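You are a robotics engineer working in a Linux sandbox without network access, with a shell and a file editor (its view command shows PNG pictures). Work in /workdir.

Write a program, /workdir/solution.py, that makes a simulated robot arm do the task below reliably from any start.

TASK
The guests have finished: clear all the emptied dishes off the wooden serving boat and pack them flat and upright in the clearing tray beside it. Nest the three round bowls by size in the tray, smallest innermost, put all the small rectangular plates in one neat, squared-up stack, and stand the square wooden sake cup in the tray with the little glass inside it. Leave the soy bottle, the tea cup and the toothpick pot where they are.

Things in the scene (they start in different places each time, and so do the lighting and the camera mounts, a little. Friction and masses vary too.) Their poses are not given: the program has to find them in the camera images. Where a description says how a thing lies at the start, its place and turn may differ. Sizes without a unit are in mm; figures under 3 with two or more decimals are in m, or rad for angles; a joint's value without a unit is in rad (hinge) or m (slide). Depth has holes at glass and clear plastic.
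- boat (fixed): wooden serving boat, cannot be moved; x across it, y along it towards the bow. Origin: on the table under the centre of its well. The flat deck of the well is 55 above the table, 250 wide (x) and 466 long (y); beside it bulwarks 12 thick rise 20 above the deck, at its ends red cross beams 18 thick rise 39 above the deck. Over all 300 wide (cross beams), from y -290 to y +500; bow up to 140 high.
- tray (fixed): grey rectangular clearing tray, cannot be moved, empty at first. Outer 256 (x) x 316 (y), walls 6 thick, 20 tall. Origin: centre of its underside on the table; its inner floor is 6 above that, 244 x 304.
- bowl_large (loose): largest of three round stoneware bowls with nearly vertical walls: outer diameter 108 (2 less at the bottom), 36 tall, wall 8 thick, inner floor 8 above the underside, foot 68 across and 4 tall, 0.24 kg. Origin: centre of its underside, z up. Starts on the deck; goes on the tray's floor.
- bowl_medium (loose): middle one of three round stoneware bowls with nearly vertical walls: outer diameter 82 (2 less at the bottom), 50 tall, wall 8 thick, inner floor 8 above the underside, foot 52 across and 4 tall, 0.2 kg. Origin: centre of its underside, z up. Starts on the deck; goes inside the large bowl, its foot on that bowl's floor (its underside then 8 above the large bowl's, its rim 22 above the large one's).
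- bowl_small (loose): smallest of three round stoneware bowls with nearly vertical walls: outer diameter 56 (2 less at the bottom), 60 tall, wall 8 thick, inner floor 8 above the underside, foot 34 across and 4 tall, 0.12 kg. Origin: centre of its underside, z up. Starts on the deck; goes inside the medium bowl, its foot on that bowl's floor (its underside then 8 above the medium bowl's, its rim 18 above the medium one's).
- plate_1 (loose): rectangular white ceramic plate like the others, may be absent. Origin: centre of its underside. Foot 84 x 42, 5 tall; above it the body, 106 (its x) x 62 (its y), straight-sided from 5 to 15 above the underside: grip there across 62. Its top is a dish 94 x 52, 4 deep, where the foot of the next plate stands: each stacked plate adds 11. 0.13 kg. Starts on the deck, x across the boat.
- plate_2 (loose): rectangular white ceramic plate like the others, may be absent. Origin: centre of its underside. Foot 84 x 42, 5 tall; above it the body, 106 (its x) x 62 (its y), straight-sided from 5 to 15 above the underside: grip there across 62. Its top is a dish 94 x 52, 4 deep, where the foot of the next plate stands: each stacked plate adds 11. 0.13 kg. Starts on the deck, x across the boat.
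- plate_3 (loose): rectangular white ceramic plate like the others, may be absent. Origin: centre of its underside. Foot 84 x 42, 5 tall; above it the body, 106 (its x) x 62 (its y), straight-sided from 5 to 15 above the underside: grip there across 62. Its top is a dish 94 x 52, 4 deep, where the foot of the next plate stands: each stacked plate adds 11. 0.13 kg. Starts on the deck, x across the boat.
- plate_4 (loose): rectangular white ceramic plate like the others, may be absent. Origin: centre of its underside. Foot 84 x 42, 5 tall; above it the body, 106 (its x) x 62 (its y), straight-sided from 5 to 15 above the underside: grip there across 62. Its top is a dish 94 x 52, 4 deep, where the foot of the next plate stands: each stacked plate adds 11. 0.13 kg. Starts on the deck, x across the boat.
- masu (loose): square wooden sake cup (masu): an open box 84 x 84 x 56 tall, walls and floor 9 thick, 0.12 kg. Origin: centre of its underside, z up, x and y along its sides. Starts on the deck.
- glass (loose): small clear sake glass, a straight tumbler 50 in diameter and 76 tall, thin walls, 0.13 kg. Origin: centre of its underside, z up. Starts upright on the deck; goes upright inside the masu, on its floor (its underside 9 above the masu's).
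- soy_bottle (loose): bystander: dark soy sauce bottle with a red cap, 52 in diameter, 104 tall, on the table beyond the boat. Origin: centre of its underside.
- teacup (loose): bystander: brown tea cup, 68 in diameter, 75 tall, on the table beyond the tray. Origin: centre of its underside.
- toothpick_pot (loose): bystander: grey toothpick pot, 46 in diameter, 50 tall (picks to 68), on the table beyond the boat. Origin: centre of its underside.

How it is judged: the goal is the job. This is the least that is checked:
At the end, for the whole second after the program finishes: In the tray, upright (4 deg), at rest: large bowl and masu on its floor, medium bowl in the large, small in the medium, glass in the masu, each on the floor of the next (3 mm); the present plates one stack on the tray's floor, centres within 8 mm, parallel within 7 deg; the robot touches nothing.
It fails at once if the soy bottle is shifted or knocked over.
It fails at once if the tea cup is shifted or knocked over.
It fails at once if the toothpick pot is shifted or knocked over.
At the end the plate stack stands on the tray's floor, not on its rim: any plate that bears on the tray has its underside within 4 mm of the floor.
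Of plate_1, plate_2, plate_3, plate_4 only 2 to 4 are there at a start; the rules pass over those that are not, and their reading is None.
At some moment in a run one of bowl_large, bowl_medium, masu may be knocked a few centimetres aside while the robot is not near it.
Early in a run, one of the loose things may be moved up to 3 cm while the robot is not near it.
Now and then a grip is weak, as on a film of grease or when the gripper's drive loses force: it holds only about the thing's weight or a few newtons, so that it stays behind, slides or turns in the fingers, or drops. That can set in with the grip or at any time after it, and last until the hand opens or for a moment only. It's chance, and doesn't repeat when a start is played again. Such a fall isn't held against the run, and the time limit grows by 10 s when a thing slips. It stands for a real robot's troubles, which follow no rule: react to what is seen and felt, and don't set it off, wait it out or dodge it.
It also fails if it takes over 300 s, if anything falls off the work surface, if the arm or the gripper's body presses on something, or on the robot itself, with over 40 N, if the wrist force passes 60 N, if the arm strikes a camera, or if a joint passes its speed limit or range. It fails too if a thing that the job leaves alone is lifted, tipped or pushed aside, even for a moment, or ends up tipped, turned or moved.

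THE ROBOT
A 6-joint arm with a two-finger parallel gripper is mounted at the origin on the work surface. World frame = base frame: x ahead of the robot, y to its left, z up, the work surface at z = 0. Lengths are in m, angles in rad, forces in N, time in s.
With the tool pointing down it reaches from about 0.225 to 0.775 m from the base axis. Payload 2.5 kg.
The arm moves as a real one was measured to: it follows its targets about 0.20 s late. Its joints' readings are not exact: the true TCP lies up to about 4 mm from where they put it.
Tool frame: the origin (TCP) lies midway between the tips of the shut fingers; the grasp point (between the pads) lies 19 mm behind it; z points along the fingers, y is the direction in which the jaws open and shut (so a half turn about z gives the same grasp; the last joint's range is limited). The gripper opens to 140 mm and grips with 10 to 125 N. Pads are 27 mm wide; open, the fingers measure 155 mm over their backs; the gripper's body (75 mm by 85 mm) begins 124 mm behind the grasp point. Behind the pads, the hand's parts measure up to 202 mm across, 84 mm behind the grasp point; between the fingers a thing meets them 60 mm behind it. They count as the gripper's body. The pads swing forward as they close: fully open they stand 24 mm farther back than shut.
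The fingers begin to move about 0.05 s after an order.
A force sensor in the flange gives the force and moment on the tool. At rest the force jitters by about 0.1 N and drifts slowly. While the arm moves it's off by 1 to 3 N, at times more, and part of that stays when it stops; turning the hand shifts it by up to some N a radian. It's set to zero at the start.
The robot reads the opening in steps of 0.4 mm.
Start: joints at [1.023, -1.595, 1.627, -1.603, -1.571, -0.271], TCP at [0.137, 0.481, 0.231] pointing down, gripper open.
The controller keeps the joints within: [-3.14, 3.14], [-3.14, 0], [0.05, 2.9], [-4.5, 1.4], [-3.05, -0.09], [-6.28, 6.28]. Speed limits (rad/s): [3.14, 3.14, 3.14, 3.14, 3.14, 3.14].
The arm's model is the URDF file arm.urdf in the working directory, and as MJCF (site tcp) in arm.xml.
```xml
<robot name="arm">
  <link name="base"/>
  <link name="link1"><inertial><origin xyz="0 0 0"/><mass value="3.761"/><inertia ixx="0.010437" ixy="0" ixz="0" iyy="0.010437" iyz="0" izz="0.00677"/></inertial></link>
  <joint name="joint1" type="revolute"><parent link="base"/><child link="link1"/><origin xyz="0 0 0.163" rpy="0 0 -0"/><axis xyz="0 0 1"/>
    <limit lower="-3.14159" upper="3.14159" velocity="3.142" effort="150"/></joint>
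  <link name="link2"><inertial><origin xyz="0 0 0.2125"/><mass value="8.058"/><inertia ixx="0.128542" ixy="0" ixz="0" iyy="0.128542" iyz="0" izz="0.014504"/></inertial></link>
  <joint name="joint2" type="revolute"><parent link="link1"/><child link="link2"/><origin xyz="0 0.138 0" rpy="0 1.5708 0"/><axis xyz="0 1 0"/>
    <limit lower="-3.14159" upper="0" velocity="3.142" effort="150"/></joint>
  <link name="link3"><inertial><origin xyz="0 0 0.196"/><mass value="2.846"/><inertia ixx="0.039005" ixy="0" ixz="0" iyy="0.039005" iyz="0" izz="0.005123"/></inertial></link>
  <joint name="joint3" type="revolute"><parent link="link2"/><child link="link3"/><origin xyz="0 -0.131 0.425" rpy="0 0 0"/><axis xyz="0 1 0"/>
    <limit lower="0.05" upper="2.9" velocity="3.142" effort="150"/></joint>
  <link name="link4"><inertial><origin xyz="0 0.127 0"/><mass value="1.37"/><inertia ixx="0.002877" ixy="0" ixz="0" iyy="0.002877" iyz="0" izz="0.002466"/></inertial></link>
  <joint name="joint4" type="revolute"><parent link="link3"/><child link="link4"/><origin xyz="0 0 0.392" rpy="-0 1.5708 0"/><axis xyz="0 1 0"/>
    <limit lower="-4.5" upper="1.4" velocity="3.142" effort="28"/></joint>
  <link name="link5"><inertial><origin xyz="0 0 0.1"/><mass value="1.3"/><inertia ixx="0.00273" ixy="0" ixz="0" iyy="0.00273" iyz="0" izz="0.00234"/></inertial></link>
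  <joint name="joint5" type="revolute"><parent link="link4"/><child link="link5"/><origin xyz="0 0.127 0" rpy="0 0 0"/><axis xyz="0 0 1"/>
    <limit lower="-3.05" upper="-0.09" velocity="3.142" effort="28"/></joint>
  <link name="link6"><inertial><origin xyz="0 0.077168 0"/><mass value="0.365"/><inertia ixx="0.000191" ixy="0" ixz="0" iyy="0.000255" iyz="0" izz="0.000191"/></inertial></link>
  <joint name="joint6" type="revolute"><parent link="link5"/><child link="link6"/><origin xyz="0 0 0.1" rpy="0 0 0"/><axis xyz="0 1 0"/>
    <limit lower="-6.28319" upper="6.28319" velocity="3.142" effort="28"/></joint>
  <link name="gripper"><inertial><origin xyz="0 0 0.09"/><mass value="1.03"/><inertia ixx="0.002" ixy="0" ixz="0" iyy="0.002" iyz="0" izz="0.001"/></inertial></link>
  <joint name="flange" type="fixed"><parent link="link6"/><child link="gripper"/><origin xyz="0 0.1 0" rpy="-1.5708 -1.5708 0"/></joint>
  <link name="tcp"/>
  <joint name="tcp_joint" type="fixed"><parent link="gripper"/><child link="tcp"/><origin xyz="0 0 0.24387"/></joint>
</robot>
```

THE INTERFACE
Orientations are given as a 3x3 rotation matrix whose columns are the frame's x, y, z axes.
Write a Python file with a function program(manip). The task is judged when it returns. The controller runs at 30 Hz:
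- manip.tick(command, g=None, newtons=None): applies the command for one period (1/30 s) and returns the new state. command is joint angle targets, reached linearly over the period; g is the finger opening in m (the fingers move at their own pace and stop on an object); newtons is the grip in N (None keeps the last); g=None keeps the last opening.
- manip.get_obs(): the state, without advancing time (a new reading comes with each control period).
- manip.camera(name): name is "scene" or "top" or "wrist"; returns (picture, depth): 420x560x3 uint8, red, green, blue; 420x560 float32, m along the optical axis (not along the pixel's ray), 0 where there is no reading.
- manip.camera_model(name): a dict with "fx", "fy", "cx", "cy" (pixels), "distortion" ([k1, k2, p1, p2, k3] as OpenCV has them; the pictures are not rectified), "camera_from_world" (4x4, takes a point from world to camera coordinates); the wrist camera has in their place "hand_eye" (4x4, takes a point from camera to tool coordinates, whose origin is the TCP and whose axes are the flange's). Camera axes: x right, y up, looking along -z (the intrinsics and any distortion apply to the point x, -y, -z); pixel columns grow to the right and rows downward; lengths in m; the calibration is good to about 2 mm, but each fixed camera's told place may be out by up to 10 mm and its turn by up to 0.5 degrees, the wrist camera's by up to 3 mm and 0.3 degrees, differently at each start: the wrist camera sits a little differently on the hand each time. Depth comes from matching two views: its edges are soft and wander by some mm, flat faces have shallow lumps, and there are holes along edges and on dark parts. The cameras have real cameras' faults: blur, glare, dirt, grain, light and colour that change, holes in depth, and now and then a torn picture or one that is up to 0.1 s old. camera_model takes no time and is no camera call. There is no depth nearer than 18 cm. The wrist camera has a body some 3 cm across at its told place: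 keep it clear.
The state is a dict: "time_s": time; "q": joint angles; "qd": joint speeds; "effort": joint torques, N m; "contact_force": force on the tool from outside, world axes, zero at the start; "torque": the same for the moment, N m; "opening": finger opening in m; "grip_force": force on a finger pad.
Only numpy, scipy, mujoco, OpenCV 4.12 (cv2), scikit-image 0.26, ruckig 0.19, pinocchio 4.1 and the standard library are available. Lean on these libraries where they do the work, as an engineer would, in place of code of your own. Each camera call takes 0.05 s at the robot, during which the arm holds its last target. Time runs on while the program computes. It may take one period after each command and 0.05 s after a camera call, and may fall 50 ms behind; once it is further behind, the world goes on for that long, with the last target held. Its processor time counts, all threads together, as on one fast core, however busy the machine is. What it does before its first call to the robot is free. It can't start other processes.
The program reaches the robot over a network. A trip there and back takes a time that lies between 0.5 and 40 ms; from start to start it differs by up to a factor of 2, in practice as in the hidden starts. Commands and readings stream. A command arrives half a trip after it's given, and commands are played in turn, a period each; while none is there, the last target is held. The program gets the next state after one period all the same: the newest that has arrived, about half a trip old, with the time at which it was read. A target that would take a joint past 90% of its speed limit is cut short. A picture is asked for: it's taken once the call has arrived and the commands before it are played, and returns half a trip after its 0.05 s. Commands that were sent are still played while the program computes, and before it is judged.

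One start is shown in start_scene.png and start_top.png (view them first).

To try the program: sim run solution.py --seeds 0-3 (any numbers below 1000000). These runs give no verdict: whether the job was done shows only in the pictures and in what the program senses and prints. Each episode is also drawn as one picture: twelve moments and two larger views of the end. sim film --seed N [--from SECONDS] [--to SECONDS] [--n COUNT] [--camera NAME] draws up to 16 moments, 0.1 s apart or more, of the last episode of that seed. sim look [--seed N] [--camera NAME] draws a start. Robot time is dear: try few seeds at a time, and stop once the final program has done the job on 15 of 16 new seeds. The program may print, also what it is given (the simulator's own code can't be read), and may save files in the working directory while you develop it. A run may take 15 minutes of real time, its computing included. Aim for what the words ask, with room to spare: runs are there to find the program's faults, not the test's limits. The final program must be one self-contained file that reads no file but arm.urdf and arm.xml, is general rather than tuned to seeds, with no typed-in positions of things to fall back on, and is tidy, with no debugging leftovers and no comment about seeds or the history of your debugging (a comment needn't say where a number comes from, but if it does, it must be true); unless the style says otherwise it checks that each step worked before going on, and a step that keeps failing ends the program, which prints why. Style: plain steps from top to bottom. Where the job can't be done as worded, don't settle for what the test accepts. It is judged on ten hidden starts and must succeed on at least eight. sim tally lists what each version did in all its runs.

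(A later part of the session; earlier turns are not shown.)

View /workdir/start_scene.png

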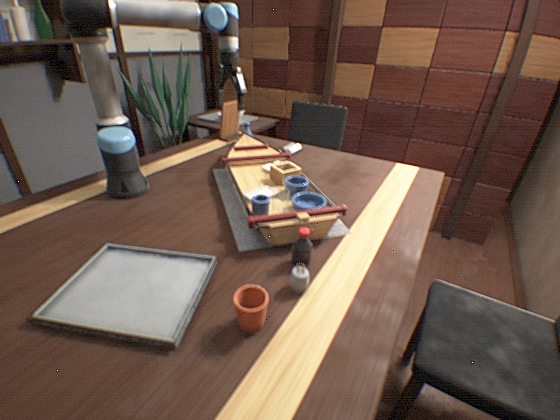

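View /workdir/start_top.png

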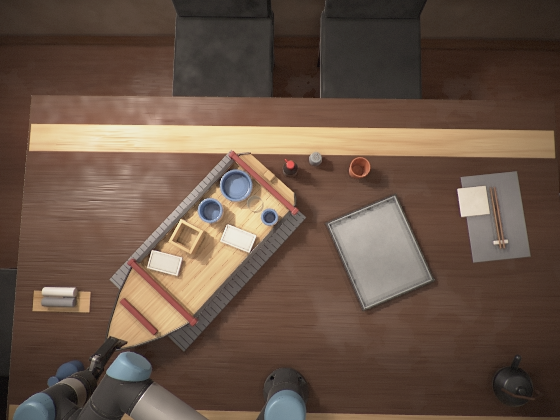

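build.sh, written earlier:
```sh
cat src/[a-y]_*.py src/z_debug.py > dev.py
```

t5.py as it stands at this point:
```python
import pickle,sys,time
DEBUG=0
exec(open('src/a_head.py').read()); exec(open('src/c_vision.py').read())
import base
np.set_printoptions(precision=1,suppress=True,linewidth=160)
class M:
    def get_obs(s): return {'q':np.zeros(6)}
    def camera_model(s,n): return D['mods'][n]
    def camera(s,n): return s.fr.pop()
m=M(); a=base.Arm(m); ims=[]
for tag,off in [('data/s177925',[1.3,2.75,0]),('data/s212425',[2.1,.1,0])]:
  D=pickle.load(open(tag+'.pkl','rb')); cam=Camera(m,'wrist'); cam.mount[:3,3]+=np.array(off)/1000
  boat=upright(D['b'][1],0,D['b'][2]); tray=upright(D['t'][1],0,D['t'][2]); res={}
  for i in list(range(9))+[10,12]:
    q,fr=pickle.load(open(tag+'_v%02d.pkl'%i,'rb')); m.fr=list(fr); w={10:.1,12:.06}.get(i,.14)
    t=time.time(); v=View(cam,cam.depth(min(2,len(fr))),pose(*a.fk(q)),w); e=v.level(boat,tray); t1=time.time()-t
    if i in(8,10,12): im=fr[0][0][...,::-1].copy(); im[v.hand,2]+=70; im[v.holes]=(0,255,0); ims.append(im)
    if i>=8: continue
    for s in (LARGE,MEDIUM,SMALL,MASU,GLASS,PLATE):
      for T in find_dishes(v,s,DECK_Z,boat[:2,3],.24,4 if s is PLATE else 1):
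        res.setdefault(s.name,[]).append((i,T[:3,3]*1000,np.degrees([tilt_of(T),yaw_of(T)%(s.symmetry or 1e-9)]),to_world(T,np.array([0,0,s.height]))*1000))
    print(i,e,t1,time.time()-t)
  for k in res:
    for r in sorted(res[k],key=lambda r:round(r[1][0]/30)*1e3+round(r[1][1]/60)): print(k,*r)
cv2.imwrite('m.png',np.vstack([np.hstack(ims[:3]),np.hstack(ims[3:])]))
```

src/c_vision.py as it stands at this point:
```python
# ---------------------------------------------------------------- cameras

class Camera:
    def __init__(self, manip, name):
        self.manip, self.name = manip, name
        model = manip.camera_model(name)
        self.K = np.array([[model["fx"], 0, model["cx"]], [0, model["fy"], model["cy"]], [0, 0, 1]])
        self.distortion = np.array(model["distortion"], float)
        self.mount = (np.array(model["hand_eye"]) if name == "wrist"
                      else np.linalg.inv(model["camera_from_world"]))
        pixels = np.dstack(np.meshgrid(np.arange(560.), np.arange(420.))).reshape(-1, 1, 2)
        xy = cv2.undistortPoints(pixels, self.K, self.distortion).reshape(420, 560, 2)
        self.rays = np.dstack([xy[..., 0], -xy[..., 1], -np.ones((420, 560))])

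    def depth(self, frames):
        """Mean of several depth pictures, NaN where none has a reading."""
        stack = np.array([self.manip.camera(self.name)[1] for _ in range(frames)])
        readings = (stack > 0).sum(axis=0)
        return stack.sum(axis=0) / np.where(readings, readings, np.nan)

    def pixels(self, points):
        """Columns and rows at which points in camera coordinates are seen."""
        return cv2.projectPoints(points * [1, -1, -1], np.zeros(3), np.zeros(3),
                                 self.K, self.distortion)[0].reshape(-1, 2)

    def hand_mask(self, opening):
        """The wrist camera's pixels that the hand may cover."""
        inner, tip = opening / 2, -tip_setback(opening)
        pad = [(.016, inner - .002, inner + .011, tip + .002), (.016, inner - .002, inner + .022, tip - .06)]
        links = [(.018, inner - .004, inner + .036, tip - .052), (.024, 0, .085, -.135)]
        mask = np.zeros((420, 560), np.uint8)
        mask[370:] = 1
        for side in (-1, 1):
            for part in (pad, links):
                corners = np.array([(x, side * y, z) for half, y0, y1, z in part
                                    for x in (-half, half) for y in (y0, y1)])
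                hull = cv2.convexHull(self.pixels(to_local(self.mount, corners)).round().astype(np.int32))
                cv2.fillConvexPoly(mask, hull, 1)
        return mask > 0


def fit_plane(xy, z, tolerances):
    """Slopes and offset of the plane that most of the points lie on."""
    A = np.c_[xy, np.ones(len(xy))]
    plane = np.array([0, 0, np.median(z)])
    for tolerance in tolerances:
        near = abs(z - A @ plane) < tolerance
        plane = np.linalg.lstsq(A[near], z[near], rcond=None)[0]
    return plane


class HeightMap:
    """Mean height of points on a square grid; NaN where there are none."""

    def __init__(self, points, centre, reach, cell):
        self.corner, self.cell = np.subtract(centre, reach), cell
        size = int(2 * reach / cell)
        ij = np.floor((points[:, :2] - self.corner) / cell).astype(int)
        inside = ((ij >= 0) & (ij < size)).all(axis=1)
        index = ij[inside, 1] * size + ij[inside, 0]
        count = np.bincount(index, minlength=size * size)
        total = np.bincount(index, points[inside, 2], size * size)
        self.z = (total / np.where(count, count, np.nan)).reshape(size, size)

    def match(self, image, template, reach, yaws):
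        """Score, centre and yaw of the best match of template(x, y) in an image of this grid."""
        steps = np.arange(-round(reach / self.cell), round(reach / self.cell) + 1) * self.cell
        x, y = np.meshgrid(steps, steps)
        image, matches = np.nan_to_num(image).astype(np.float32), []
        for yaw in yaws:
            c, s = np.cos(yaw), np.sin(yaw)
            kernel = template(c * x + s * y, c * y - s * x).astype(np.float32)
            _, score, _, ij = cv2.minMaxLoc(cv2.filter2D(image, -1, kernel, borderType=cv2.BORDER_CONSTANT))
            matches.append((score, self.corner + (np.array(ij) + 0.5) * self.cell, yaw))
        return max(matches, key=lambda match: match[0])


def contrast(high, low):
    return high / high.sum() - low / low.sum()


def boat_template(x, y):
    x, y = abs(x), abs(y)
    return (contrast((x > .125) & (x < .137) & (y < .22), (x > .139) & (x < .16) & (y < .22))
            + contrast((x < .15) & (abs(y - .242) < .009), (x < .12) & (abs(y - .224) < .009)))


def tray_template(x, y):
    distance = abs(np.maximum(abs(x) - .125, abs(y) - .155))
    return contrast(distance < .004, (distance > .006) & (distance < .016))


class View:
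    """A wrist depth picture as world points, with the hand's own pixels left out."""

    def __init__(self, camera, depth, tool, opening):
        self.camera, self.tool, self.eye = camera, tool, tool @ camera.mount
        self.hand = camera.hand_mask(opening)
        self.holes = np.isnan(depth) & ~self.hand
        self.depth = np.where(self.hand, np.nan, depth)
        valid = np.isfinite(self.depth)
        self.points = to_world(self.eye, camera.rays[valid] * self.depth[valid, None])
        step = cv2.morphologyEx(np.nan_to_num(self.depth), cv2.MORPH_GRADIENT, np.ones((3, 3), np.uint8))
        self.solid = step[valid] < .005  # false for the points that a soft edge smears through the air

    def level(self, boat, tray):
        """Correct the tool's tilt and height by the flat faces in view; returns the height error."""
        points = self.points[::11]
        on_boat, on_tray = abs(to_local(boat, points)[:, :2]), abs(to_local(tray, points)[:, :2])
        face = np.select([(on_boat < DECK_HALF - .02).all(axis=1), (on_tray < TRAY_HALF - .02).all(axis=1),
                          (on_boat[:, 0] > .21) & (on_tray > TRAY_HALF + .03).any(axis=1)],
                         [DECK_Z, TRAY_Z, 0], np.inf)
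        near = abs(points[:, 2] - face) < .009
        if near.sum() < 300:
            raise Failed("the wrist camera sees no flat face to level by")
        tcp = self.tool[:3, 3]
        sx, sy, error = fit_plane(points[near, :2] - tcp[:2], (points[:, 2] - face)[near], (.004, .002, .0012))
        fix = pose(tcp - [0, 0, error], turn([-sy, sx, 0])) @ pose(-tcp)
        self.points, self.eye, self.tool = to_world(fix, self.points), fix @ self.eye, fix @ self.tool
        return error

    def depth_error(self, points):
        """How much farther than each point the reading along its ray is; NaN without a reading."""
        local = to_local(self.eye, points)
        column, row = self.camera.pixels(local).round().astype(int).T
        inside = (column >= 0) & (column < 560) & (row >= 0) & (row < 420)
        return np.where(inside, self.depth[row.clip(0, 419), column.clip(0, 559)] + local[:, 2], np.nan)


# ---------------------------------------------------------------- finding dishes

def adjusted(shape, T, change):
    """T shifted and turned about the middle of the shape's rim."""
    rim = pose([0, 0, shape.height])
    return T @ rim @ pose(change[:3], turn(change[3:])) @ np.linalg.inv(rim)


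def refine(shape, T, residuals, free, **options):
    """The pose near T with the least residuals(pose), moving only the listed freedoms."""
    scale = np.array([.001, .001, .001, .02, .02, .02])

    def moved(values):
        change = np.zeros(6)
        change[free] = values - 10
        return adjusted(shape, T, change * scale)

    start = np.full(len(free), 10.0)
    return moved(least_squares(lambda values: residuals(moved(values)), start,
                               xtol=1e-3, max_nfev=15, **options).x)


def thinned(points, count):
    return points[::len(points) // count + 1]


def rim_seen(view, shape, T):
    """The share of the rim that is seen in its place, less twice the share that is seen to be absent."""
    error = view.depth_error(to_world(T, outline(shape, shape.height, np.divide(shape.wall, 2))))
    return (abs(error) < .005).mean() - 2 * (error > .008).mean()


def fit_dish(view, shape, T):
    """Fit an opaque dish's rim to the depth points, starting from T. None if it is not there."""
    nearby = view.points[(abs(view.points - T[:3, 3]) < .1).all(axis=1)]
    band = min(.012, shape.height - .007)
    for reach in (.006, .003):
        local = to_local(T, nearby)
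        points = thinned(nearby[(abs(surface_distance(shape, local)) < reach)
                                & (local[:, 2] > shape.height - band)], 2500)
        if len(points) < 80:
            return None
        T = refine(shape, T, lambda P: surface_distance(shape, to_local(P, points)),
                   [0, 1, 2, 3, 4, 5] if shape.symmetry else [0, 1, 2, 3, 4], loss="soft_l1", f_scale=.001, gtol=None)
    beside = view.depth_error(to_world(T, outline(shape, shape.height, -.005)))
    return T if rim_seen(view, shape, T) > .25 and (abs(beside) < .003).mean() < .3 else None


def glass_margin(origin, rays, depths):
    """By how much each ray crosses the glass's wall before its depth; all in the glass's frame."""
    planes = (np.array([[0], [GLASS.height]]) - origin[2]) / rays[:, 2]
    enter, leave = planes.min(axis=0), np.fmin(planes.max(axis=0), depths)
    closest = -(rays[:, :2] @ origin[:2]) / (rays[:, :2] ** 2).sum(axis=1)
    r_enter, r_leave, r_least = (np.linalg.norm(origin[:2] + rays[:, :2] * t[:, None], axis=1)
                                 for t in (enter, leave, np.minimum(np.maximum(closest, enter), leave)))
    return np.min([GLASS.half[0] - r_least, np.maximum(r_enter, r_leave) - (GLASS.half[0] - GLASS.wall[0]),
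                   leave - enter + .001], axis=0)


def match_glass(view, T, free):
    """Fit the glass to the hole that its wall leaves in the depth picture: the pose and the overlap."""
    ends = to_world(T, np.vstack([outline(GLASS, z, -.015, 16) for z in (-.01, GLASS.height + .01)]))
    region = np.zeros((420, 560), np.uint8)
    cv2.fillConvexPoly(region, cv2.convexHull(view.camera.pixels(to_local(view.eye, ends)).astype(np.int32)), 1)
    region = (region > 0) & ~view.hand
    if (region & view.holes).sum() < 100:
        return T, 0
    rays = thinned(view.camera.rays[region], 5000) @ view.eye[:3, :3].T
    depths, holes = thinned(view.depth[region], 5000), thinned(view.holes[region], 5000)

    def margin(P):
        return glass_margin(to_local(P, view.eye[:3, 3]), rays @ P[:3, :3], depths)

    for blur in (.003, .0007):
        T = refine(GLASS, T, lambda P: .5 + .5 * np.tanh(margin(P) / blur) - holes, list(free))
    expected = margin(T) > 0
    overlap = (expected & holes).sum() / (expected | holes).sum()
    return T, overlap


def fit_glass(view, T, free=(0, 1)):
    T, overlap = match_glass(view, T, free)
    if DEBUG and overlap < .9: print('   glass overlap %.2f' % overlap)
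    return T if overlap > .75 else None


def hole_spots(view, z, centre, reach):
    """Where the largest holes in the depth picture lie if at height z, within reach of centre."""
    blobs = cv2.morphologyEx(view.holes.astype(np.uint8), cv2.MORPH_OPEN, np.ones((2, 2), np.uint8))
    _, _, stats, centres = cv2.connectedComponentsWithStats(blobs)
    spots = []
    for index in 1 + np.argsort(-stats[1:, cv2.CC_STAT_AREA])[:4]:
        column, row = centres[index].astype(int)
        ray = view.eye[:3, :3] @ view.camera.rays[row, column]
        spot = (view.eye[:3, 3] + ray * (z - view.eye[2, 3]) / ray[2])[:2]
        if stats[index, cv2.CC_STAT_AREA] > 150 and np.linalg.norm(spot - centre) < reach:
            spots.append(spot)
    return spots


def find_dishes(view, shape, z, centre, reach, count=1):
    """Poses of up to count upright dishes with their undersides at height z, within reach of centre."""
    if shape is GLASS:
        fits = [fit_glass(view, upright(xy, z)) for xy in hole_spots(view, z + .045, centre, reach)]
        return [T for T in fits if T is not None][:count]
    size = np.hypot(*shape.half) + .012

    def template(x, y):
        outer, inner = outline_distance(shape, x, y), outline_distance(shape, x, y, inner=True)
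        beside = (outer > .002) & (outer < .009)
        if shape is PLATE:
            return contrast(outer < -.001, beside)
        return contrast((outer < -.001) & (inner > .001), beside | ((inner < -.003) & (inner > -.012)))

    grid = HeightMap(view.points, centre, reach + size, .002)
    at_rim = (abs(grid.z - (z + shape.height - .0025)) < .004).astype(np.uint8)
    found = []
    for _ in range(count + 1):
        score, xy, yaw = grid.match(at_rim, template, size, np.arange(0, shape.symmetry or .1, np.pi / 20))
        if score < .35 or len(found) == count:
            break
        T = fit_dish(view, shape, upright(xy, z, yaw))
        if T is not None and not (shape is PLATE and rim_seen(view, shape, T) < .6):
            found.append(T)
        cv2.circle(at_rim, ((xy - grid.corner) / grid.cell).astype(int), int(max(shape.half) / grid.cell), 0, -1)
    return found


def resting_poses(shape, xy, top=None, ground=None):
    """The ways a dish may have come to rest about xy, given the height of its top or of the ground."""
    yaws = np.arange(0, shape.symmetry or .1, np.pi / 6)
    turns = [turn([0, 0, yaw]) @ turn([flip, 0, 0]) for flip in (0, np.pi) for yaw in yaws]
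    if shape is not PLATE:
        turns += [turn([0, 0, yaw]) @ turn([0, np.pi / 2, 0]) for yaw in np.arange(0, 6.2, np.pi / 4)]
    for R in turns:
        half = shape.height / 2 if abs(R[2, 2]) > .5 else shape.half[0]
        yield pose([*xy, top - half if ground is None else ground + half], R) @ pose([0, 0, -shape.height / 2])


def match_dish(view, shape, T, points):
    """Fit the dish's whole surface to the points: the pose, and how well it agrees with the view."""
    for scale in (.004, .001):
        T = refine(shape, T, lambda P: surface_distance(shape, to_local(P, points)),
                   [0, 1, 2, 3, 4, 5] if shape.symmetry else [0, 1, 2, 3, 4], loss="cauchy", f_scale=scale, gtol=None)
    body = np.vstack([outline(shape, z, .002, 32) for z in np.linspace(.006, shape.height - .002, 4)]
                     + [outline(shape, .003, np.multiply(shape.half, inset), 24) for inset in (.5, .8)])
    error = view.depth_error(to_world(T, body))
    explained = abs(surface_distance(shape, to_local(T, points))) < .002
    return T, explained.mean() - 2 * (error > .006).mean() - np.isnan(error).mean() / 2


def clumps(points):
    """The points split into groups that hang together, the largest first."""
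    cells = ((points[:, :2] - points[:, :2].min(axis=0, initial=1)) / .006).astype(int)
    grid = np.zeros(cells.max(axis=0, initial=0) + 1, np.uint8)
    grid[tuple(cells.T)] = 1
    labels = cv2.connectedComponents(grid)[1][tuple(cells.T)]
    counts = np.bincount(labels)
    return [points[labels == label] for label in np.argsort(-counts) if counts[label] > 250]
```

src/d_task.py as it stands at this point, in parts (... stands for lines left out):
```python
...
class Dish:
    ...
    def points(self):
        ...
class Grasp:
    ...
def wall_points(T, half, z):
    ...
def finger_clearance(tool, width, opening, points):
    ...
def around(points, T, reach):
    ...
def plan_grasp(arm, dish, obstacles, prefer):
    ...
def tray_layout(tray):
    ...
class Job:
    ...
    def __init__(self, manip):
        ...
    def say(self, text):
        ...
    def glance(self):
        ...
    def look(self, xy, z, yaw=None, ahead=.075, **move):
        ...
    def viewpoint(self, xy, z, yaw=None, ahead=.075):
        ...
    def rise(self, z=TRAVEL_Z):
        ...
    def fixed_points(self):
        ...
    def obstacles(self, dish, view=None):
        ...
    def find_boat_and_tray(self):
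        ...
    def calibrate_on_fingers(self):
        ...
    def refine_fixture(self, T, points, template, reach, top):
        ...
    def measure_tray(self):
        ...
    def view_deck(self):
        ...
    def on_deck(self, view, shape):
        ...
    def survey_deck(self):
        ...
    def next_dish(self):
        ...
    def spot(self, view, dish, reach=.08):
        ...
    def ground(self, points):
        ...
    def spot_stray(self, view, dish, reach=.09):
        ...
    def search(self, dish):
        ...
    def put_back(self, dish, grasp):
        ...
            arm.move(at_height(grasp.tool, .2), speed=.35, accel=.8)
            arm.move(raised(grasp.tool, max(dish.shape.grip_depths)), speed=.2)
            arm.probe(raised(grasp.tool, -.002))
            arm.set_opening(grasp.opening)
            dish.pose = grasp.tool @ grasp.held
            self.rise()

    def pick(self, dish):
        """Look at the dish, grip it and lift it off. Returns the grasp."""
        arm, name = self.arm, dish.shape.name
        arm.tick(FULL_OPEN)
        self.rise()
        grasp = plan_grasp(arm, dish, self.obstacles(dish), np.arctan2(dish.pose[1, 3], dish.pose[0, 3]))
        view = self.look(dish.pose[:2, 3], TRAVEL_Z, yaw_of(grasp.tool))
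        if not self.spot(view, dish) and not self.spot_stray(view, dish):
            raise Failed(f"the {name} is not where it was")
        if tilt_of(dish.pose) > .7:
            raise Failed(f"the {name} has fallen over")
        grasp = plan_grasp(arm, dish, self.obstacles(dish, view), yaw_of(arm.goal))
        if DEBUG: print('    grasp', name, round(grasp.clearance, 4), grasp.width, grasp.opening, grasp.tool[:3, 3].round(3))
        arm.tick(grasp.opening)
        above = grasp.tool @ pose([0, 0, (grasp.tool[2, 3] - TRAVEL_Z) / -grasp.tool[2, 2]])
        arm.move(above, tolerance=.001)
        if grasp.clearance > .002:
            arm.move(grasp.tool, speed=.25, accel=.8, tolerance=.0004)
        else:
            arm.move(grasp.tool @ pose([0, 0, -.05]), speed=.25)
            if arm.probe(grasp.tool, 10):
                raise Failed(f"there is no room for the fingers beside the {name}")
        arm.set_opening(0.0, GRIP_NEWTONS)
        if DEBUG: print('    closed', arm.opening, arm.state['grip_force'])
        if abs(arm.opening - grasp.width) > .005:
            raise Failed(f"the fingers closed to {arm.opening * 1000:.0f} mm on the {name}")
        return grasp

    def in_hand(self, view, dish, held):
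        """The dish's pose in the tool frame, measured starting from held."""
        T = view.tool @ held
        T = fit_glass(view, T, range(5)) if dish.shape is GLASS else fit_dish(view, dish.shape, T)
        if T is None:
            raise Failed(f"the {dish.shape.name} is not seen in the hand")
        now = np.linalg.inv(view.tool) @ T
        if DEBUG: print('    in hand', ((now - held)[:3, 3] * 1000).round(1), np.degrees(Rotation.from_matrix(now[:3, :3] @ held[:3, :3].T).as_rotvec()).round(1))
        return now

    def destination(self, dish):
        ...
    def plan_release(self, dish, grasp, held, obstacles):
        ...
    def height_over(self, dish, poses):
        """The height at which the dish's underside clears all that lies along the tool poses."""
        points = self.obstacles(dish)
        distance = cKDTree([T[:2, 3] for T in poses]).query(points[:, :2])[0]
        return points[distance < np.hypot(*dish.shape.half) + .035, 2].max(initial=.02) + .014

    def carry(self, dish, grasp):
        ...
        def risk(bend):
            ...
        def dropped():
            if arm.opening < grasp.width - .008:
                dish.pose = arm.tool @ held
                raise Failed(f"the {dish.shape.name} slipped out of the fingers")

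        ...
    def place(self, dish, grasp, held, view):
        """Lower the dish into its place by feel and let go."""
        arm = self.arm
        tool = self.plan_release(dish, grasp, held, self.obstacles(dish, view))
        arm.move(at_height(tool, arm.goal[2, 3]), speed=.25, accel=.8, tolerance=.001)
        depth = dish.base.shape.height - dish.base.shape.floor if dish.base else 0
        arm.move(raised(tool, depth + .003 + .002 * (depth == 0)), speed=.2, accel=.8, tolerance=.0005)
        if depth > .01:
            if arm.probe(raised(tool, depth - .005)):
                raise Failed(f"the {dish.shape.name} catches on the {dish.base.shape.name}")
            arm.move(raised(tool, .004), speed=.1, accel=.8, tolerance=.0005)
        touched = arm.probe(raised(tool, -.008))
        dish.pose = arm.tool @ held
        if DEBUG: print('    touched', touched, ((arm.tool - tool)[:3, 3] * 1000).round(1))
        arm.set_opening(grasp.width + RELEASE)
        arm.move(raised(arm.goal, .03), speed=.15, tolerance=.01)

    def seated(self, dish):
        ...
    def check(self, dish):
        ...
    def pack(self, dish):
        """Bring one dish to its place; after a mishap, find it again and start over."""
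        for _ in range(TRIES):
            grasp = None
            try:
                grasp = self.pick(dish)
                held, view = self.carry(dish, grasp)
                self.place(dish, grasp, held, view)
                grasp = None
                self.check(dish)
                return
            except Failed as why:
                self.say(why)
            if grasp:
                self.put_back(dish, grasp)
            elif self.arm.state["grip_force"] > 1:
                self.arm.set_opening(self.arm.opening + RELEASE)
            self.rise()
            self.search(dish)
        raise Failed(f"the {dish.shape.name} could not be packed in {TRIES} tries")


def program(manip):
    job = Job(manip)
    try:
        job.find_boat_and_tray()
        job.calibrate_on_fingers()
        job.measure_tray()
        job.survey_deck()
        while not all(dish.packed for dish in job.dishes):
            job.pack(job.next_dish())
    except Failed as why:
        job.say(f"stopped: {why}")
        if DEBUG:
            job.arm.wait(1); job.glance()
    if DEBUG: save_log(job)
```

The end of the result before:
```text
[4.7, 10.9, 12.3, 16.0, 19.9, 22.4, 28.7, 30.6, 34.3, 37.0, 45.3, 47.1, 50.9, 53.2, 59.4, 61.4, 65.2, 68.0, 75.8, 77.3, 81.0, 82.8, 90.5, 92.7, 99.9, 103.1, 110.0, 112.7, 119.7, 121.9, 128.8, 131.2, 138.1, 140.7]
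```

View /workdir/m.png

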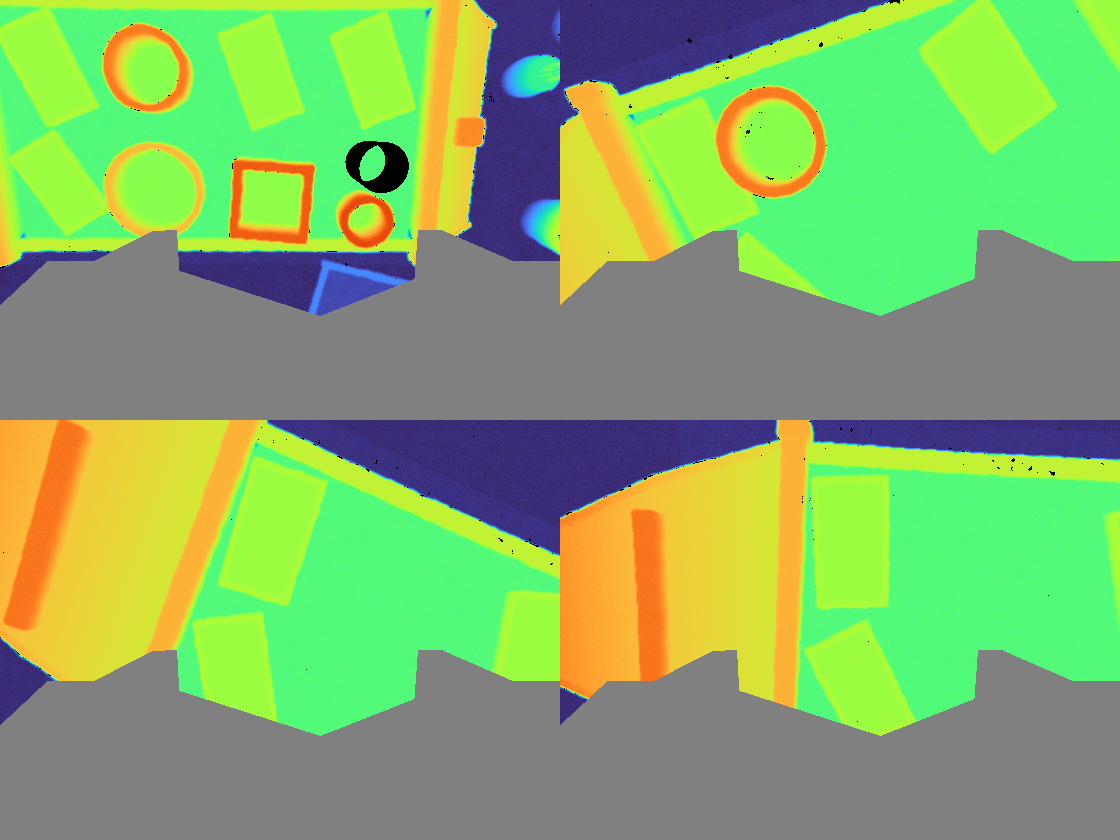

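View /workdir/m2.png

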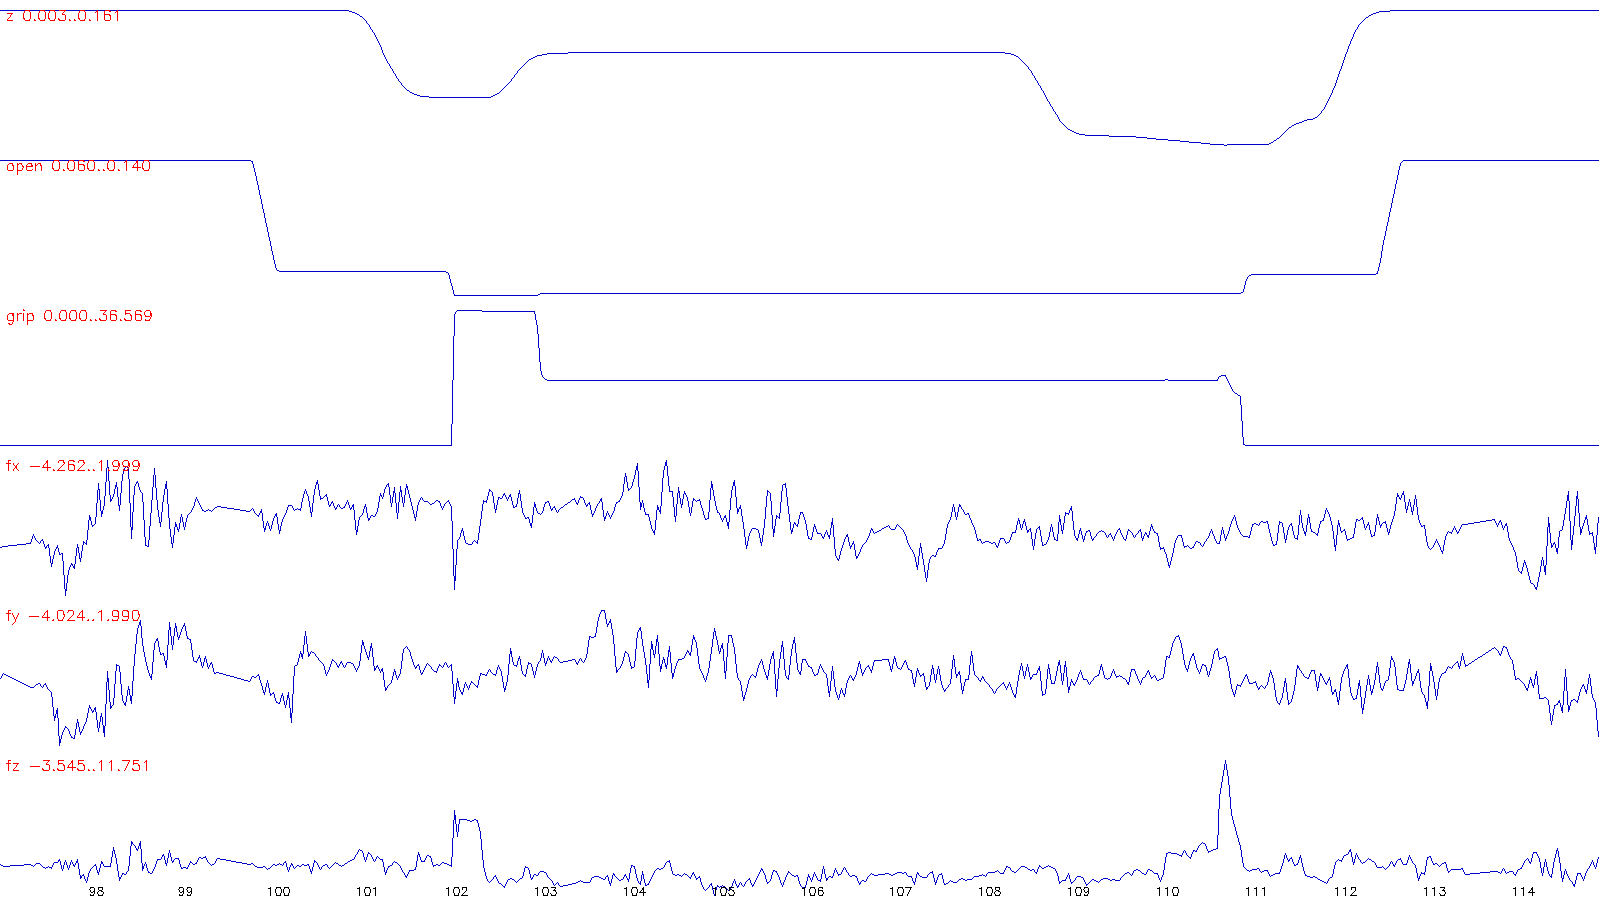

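```bash
cd /workdir; python3 - <<'E'
exec(open('ed.py').read())
f='src/d_task.py'
sub('src/c_vision.py',"if T is not None and not (shape is PLATE and rim_seen(view, shape, T) < .6):",
"if (T is not None and np.linalg.norm(T[:2, 3] - centre) < reach\n                and (shape is not PLATE or rim_seen(view, shape, T) > .6)):")
between(f,"    def pick(self","    def in_hand",'''    def look_at(self, dish):
        """Measure the dish from close by, the hand turned as it will grip; returns the view."""
        self.rise()
        self.arm.tick(FULL_OPEN)
        grasp = plan_grasp(self.arm, dish, self.obstacles(dish), np.arctan2(dish.pose[1, 3], dish.pose[0, 3]))
        view = self.look(dish.pose[:2, 3], TRAVEL_Z, yaw_of(grasp.tool))
        for other in self.dishes:
            if other is not dish and other.shape is GLASS and gap_xy(other.pose, dish.pose) < .2:
                self.spot(view, other)
        if not self.spot(view, dish) and not self.spot_stray(view, dish):
            raise Failed(f"the {dish.shape.name} is not where it was")
        return view

    def drag_clear(self, dish, obstacles):
        """Reach into a hemmed-in dish with shut fingers and slide it to where it can be gripped."""
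        arm, shape, options = self.arm, dish.shape, []
        frame = upright(dish.pose[:2, 3], dish.pose[2, 3], yaw_of(dish.pose))
        walls = around(obstacles, frame, .13)
        walls = walls[walls[:, 2] > frame[2, 3] + .006]
        for step, yaw in enumerate(np.arange(0, 6.2, np.pi / 2 if shape.symmetry else np.pi / 4)):
            for shift in (.012, .024):
                moved = frame @ pose([shift * np.cos(yaw), shift * np.sin(yaw), 0])
                overlap = max(0, -outline_distance(shape, *to_local(moved, walls)[:, :2].T).min(initial=0))
                room = plan_grasp(arm, Dish(shape, moved), obstacles, 0).clearance
                stroke = shape.half[step % 2] - shape.wall[step % 2] - PAD_HALF + shift
                options.append((min(room, .008) - 3 * overlap - .05 * shift, yaw, stroke, moved))
        _, yaw, stroke, moved = max(options, key=lambda option: option[0])
        azimuth, heading = np.arctan2(frame[1, 3], frame[0, 3]), yaw_of(frame) + yaw
        tool = hand_down(frame[:2, 3], max(shape.floor, shape.height - .025) + frame[2, 3] + .001,
                         azimuth + wrap(heading - azimuth, np.pi))
        arm.tick(0.0, 20)
        arm.move(at_height(tool, TRAVEL_Z))
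        arm.move(raised(tool, .004), speed=.2, tolerance=.0004)
        arm.probe(tool)
        arm.probe(pose([stroke * np.cos(heading), stroke * np.sin(heading), 0]) @ arm.goal, 8)
        arm.move(pose([-.004 * np.cos(heading), -.004 * np.sin(heading), 0]) @ arm.goal, speed=.05)
        dish.pose = moved
        self.say(f"slid the {shape.name} clear of its neighbours")

    def choose_grasp(self, dish):
        """Look at the dish and plan the grasp; first make room for the fingers if there is none."""
        for drags_left in (2, 1, 0):
            obstacles = self.obstacles(dish, self.look_at(dish))
            if tilt_of(dish.pose) > .7:
                raise Failed(f"the {dish.shape.name} has fallen over")
            grasp = plan_grasp(self.arm, dish, obstacles, yaw_of(self.arm.goal))
            if DEBUG: print('    grasp', dish.shape.name, round(grasp.clearance, 4), grasp.width, grasp.opening, grasp.tool[:3, 3].round(3))
            if grasp.clearance > .0015 or not drags_left or dish.shape in (SMALL, GLASS):
                return grasp
            self.drag_clear(dish, obstacles)

    def grip(self, dish, grasp):
        """Lower the fingers round the dish and close them."""
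        arm, name = self.arm, dish.shape.name
        arm.tick(grasp.opening)
        arm.move(grasp.tool @ pose([0, 0, (grasp.tool[2, 3] - TRAVEL_Z) / -grasp.tool[2, 2]]), tolerance=.001)
        if grasp.clearance > .0015:
            arm.move(grasp.tool, speed=.25, accel=.8, tolerance=.0004)
        else:
            arm.move(grasp.tool @ pose([0, 0, -.05]), speed=.25)
            if arm.probe(grasp.tool, 10):
                raise Failed(f"there is no room for the fingers beside the {name}")
        arm.set_opening(0.0, GRIP_NEWTONS)
        if DEBUG: print('    closed', round(arm.opening, 4), round(arm.state['grip_force'], 1))
        if abs(arm.opening - grasp.width) > .007:
            raise Failed(f"the fingers closed to {arm.opening * 1000:.0f} mm on the {name}")

''')
sub(f,'''                grasp = self.pick(dish)
''','''                planned = self.choose_grasp(dish)
                self.grip(dish, planned)
                grasp = planned
''',
"arm.probe(raised(tool, -.008))","arm.probe(raised(tool, -.007 if dish.shape is GLASS else -.003))",
'''        points = self.obstacles(dish)
        distance = cKDTree([T[:2, 3] for T in poses]).query(points[:, :2])[0]
        return points[distance < np.hypot(*dish.shape.half) + .035, 2].max(initial=.02) + .014
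''','''        track, top = cKDTree([T[:2, 3] for T in poses]), .02
        loose = np.vstack([other.points() for other in self.dishes if other is not dish])
        for points, margin in ((self.fixed_points(), .03), (loose, .08)):
            top = points[track.query(points[:, :2])[0] < np.hypot(*dish.shape.half) + margin, 2].max(initial=top)
        return top + .014
''',
"if arm.opening < grasp.width - .008:","if arm.opening < grasp.width - .01:",
'''            job.pack(job.next_dish())
''','''            job.pack(job.next_dish())
        job.inspect()
''',
'''

def program(''','''
    def inspect(self):
        """Make sure that the deck is empty and that all in the tray still sits as it was packed."""
        for view in self.view_deck():
            if self.on_deck(view, PLATE):
                raise Failed("a plate is still on the deck")
        view = self.look(self.tray[:2, 3], .25)
        for dish in self.dishes:
            covered = any(other.base is dish and other.shape is PLATE for other in self.dishes)
            if not covered and not (self.spot(view, dish) and self.seated(dish)):
                raise Failed(f"the {dish.shape.name} no longer sits in its place")
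        self.say("all the dishes are packed")


def program(''')
sub('src/z_debug.py',"    np.save(","""    L = np.array(LOG); g = L[:, 5]; weak = (g > .05) & (g < 28) & (L[:, 4] > .02)
    from scipy import ndimage
    lab, n = ndimage.label(weak)
    for k in range(1, n + 1):
        i = np.nonzero(lab == k)[0]
        if len(i) > 2: print('weak %.1f-%.1f force %.1f opening %.3f' % (L[i[0], 0], L[i[-1], 0], np.median(g[i]), L[i[0], 4]))
    np.save(""")
E
sh build.sh; sim run dev.py --seeds 1,3,4,5 > out.txt; cat > brief.sh <<'E'
grep -vE '^ +(closed|release room|\[-0|fingers|0\.0|touch |peaks_)|drawn' $1 | awk '
/in hand/ {s=$0; gsub(/[][]/," ",s); n=split(s,a," "); m=0; for(i=3;i<=n;i++){v=a[i]<0?-a[i]:a[i]; if(v>m)m=v}; if(m<3)next}
/ spot /{s=$0; sub(/.*\[/,"",s); gsub(/[][]/," ",s); n=split(s,a," "); m=0; for(i=1;i<=n;i++){v=a[i]<0?-a[i]:a[i]; if(v>m)m=v}; if(m<6 && a[n]<1)next}
/touched True/ {s=$0; sub(/.*\[/,"",s); gsub(/[][]/," ",s); split(s,a," "); if(a[3]<1.5&&a[3]>-3)next}
/ off /{s=$0; sub(/.*\[/,"",s); gsub(/[][]/," ",s); n=split(s,a," "); m=0; for(i=1;i<=n;i++){v=a[i]<0?-a[i]:a[i]; if(v>m)m=v}; if(m<2.5)next}
/ grasp /{s=$0; gsub(/[a-z]/,"",s); split(s,a," "); if(a[1]>0.005)next}
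/packed the/ {printf "%s ", $1; next}
{print}'
E
sh brief.sh out.txt
```

```text
seed 1: ran (171.7 s, 8.47 s of it while the program computed)
  peaks (forces smoothed over 0.04 s; joint_speed as a share of its limit): {'wrist_N': 28.03, 'joint_speed': 0.69}
  printed:
    yaw 0.9809003058888908 [0.0028967  0.00185519] [0.5455 0.1555]
      12.4 s  found the bowls, the masu, the glass and 4 plates
29.8         in hand [-1.4  0.5  4.1] [-0.1 -0.7 -0. ]
46.6 60.7         spot medium bowl [-33.7  51.8   0. ] 0.0
76.9 91.5         spot plate [-10.4  15.6  -0. ] 0.1
        grasp plate -0.0051 0.062 0.068 [0.481 0.35  0.058]
     101.8 s  slid the plate clear of its neighbours
117.9 133.4 148.9 163.8      169.9 s  all the dishes are packed
    saved data/r545_239
seed 3: ran (113.49 s, 13.08 s of it while the program computed)
  peaks (forces smoothed over 0.04 s; joint_speed as a share of its limit): {'wrist_N': 17.23, 'joint_speed': 0.67}
  printed:
    yaw 0.8864560234822204 [0.00252484 0.00180261] [0.4615 0.2755]
      13.2 s  found the bowls, the masu, the glass and 4 plates
31.4         in hand [-1.4  0.4  3.8] [-0.1 -0.5 -0. ]
      39.4 s  the masu is not where it was
        stray glass [0.8  0.8  0.8  0.95] (array([0.498, 0.088, 0.055]), np.float64(0.0))
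        in hand [-1.3  0.1  6.2] [ 0.2 -0.6 -0. ]
      57.1 s  the masu is not where it was
        stray glass [0.78 0.78 0.79 0.96] (array([0.498, 0.088, 0.055]), np.float64(0.2))
        in hand [-1.3  0.4  3.6] [-0.1 -0.5 -0. ]
      74.7 s  the masu is not where it was
        stray glass [0.79 0.79 0.79 0.97] (array([0.498, 0.088, 0.055]), np.float64(0.1))
        in hand [-1.4  0.4  3.5] [-0.1 -0.5 -0. ]
      92.7 s  the masu is not where it was
        stray glass [0.78 0.78 0.79 0.97] (array([0.499, 0.089, 0.055]), np.float64(0.1))
     107.7 s  the glass slipped out of the fingers
        stray glass [0.79 0.79 0.79 0.96] (array([0.499, 0.089, 0.055]), np.float64(0.1))
     109.6 s  stopped: the glass could not be packed in 5 tries
    saved data/r461_249
    weak 107.2-107.6 force 4.3 opening 0.047
seed 4: ran (136.86 s, 7.47 s of it while the program computed)
  peaks (forces smoothed over 0.04 s; joint_speed as a share of its limit): {'wrist_N': 14.15, 'joint_speed': 0.52}
  printed:
     [ 0.0005  0.0695]]
    yaw 1.0796859548318722 [0.00314594 0.00213675] [0.4915 0.2295]
      12.7 s  found the bowls, the masu, the glass and 2 plates
        spot glass [-6.6 -1.7  0. ] 0.0
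30.4 47.3 63.4         in hand [-0.2 -0.3  3.3] [ 0.3  0.4 -0. ]
80.2         in hand [0.  0.1 3.4] [-0.1  0.2  0. ]
96.2 111.8 128.2      135.0 s  all the dishes are packed
    saved data/r491_428
seed 5: ran (167.14 s, 9.05 s of it while the program computed)
  peaks (forces smoothed over 0.04 s; joint_speed as a share of its limit): {'wrist_N': 32.12, 'joint_speed': 0.58}
  printed:
     [ 0.0015  0.0699]]
    yaw 0.7362921246799945 [0.0023674  0.00103301] [0.5705 0.1445]
      13.1 s  found the bowls, the masu, the glass and 4 plates
31.3         in hand [-1.2  0.7  4.2] [-0.  -0.4 -0. ]
        touched True [ 0.4  0.  -3.7]
48.4 64.5 81.1 96.1 111.4 127.9 143.0 158.8      165.2 s  all the dishes are packed
    saved data/r570_318
    weak 156.2-156.3 force 26.9 opening 0.061
4 run
```

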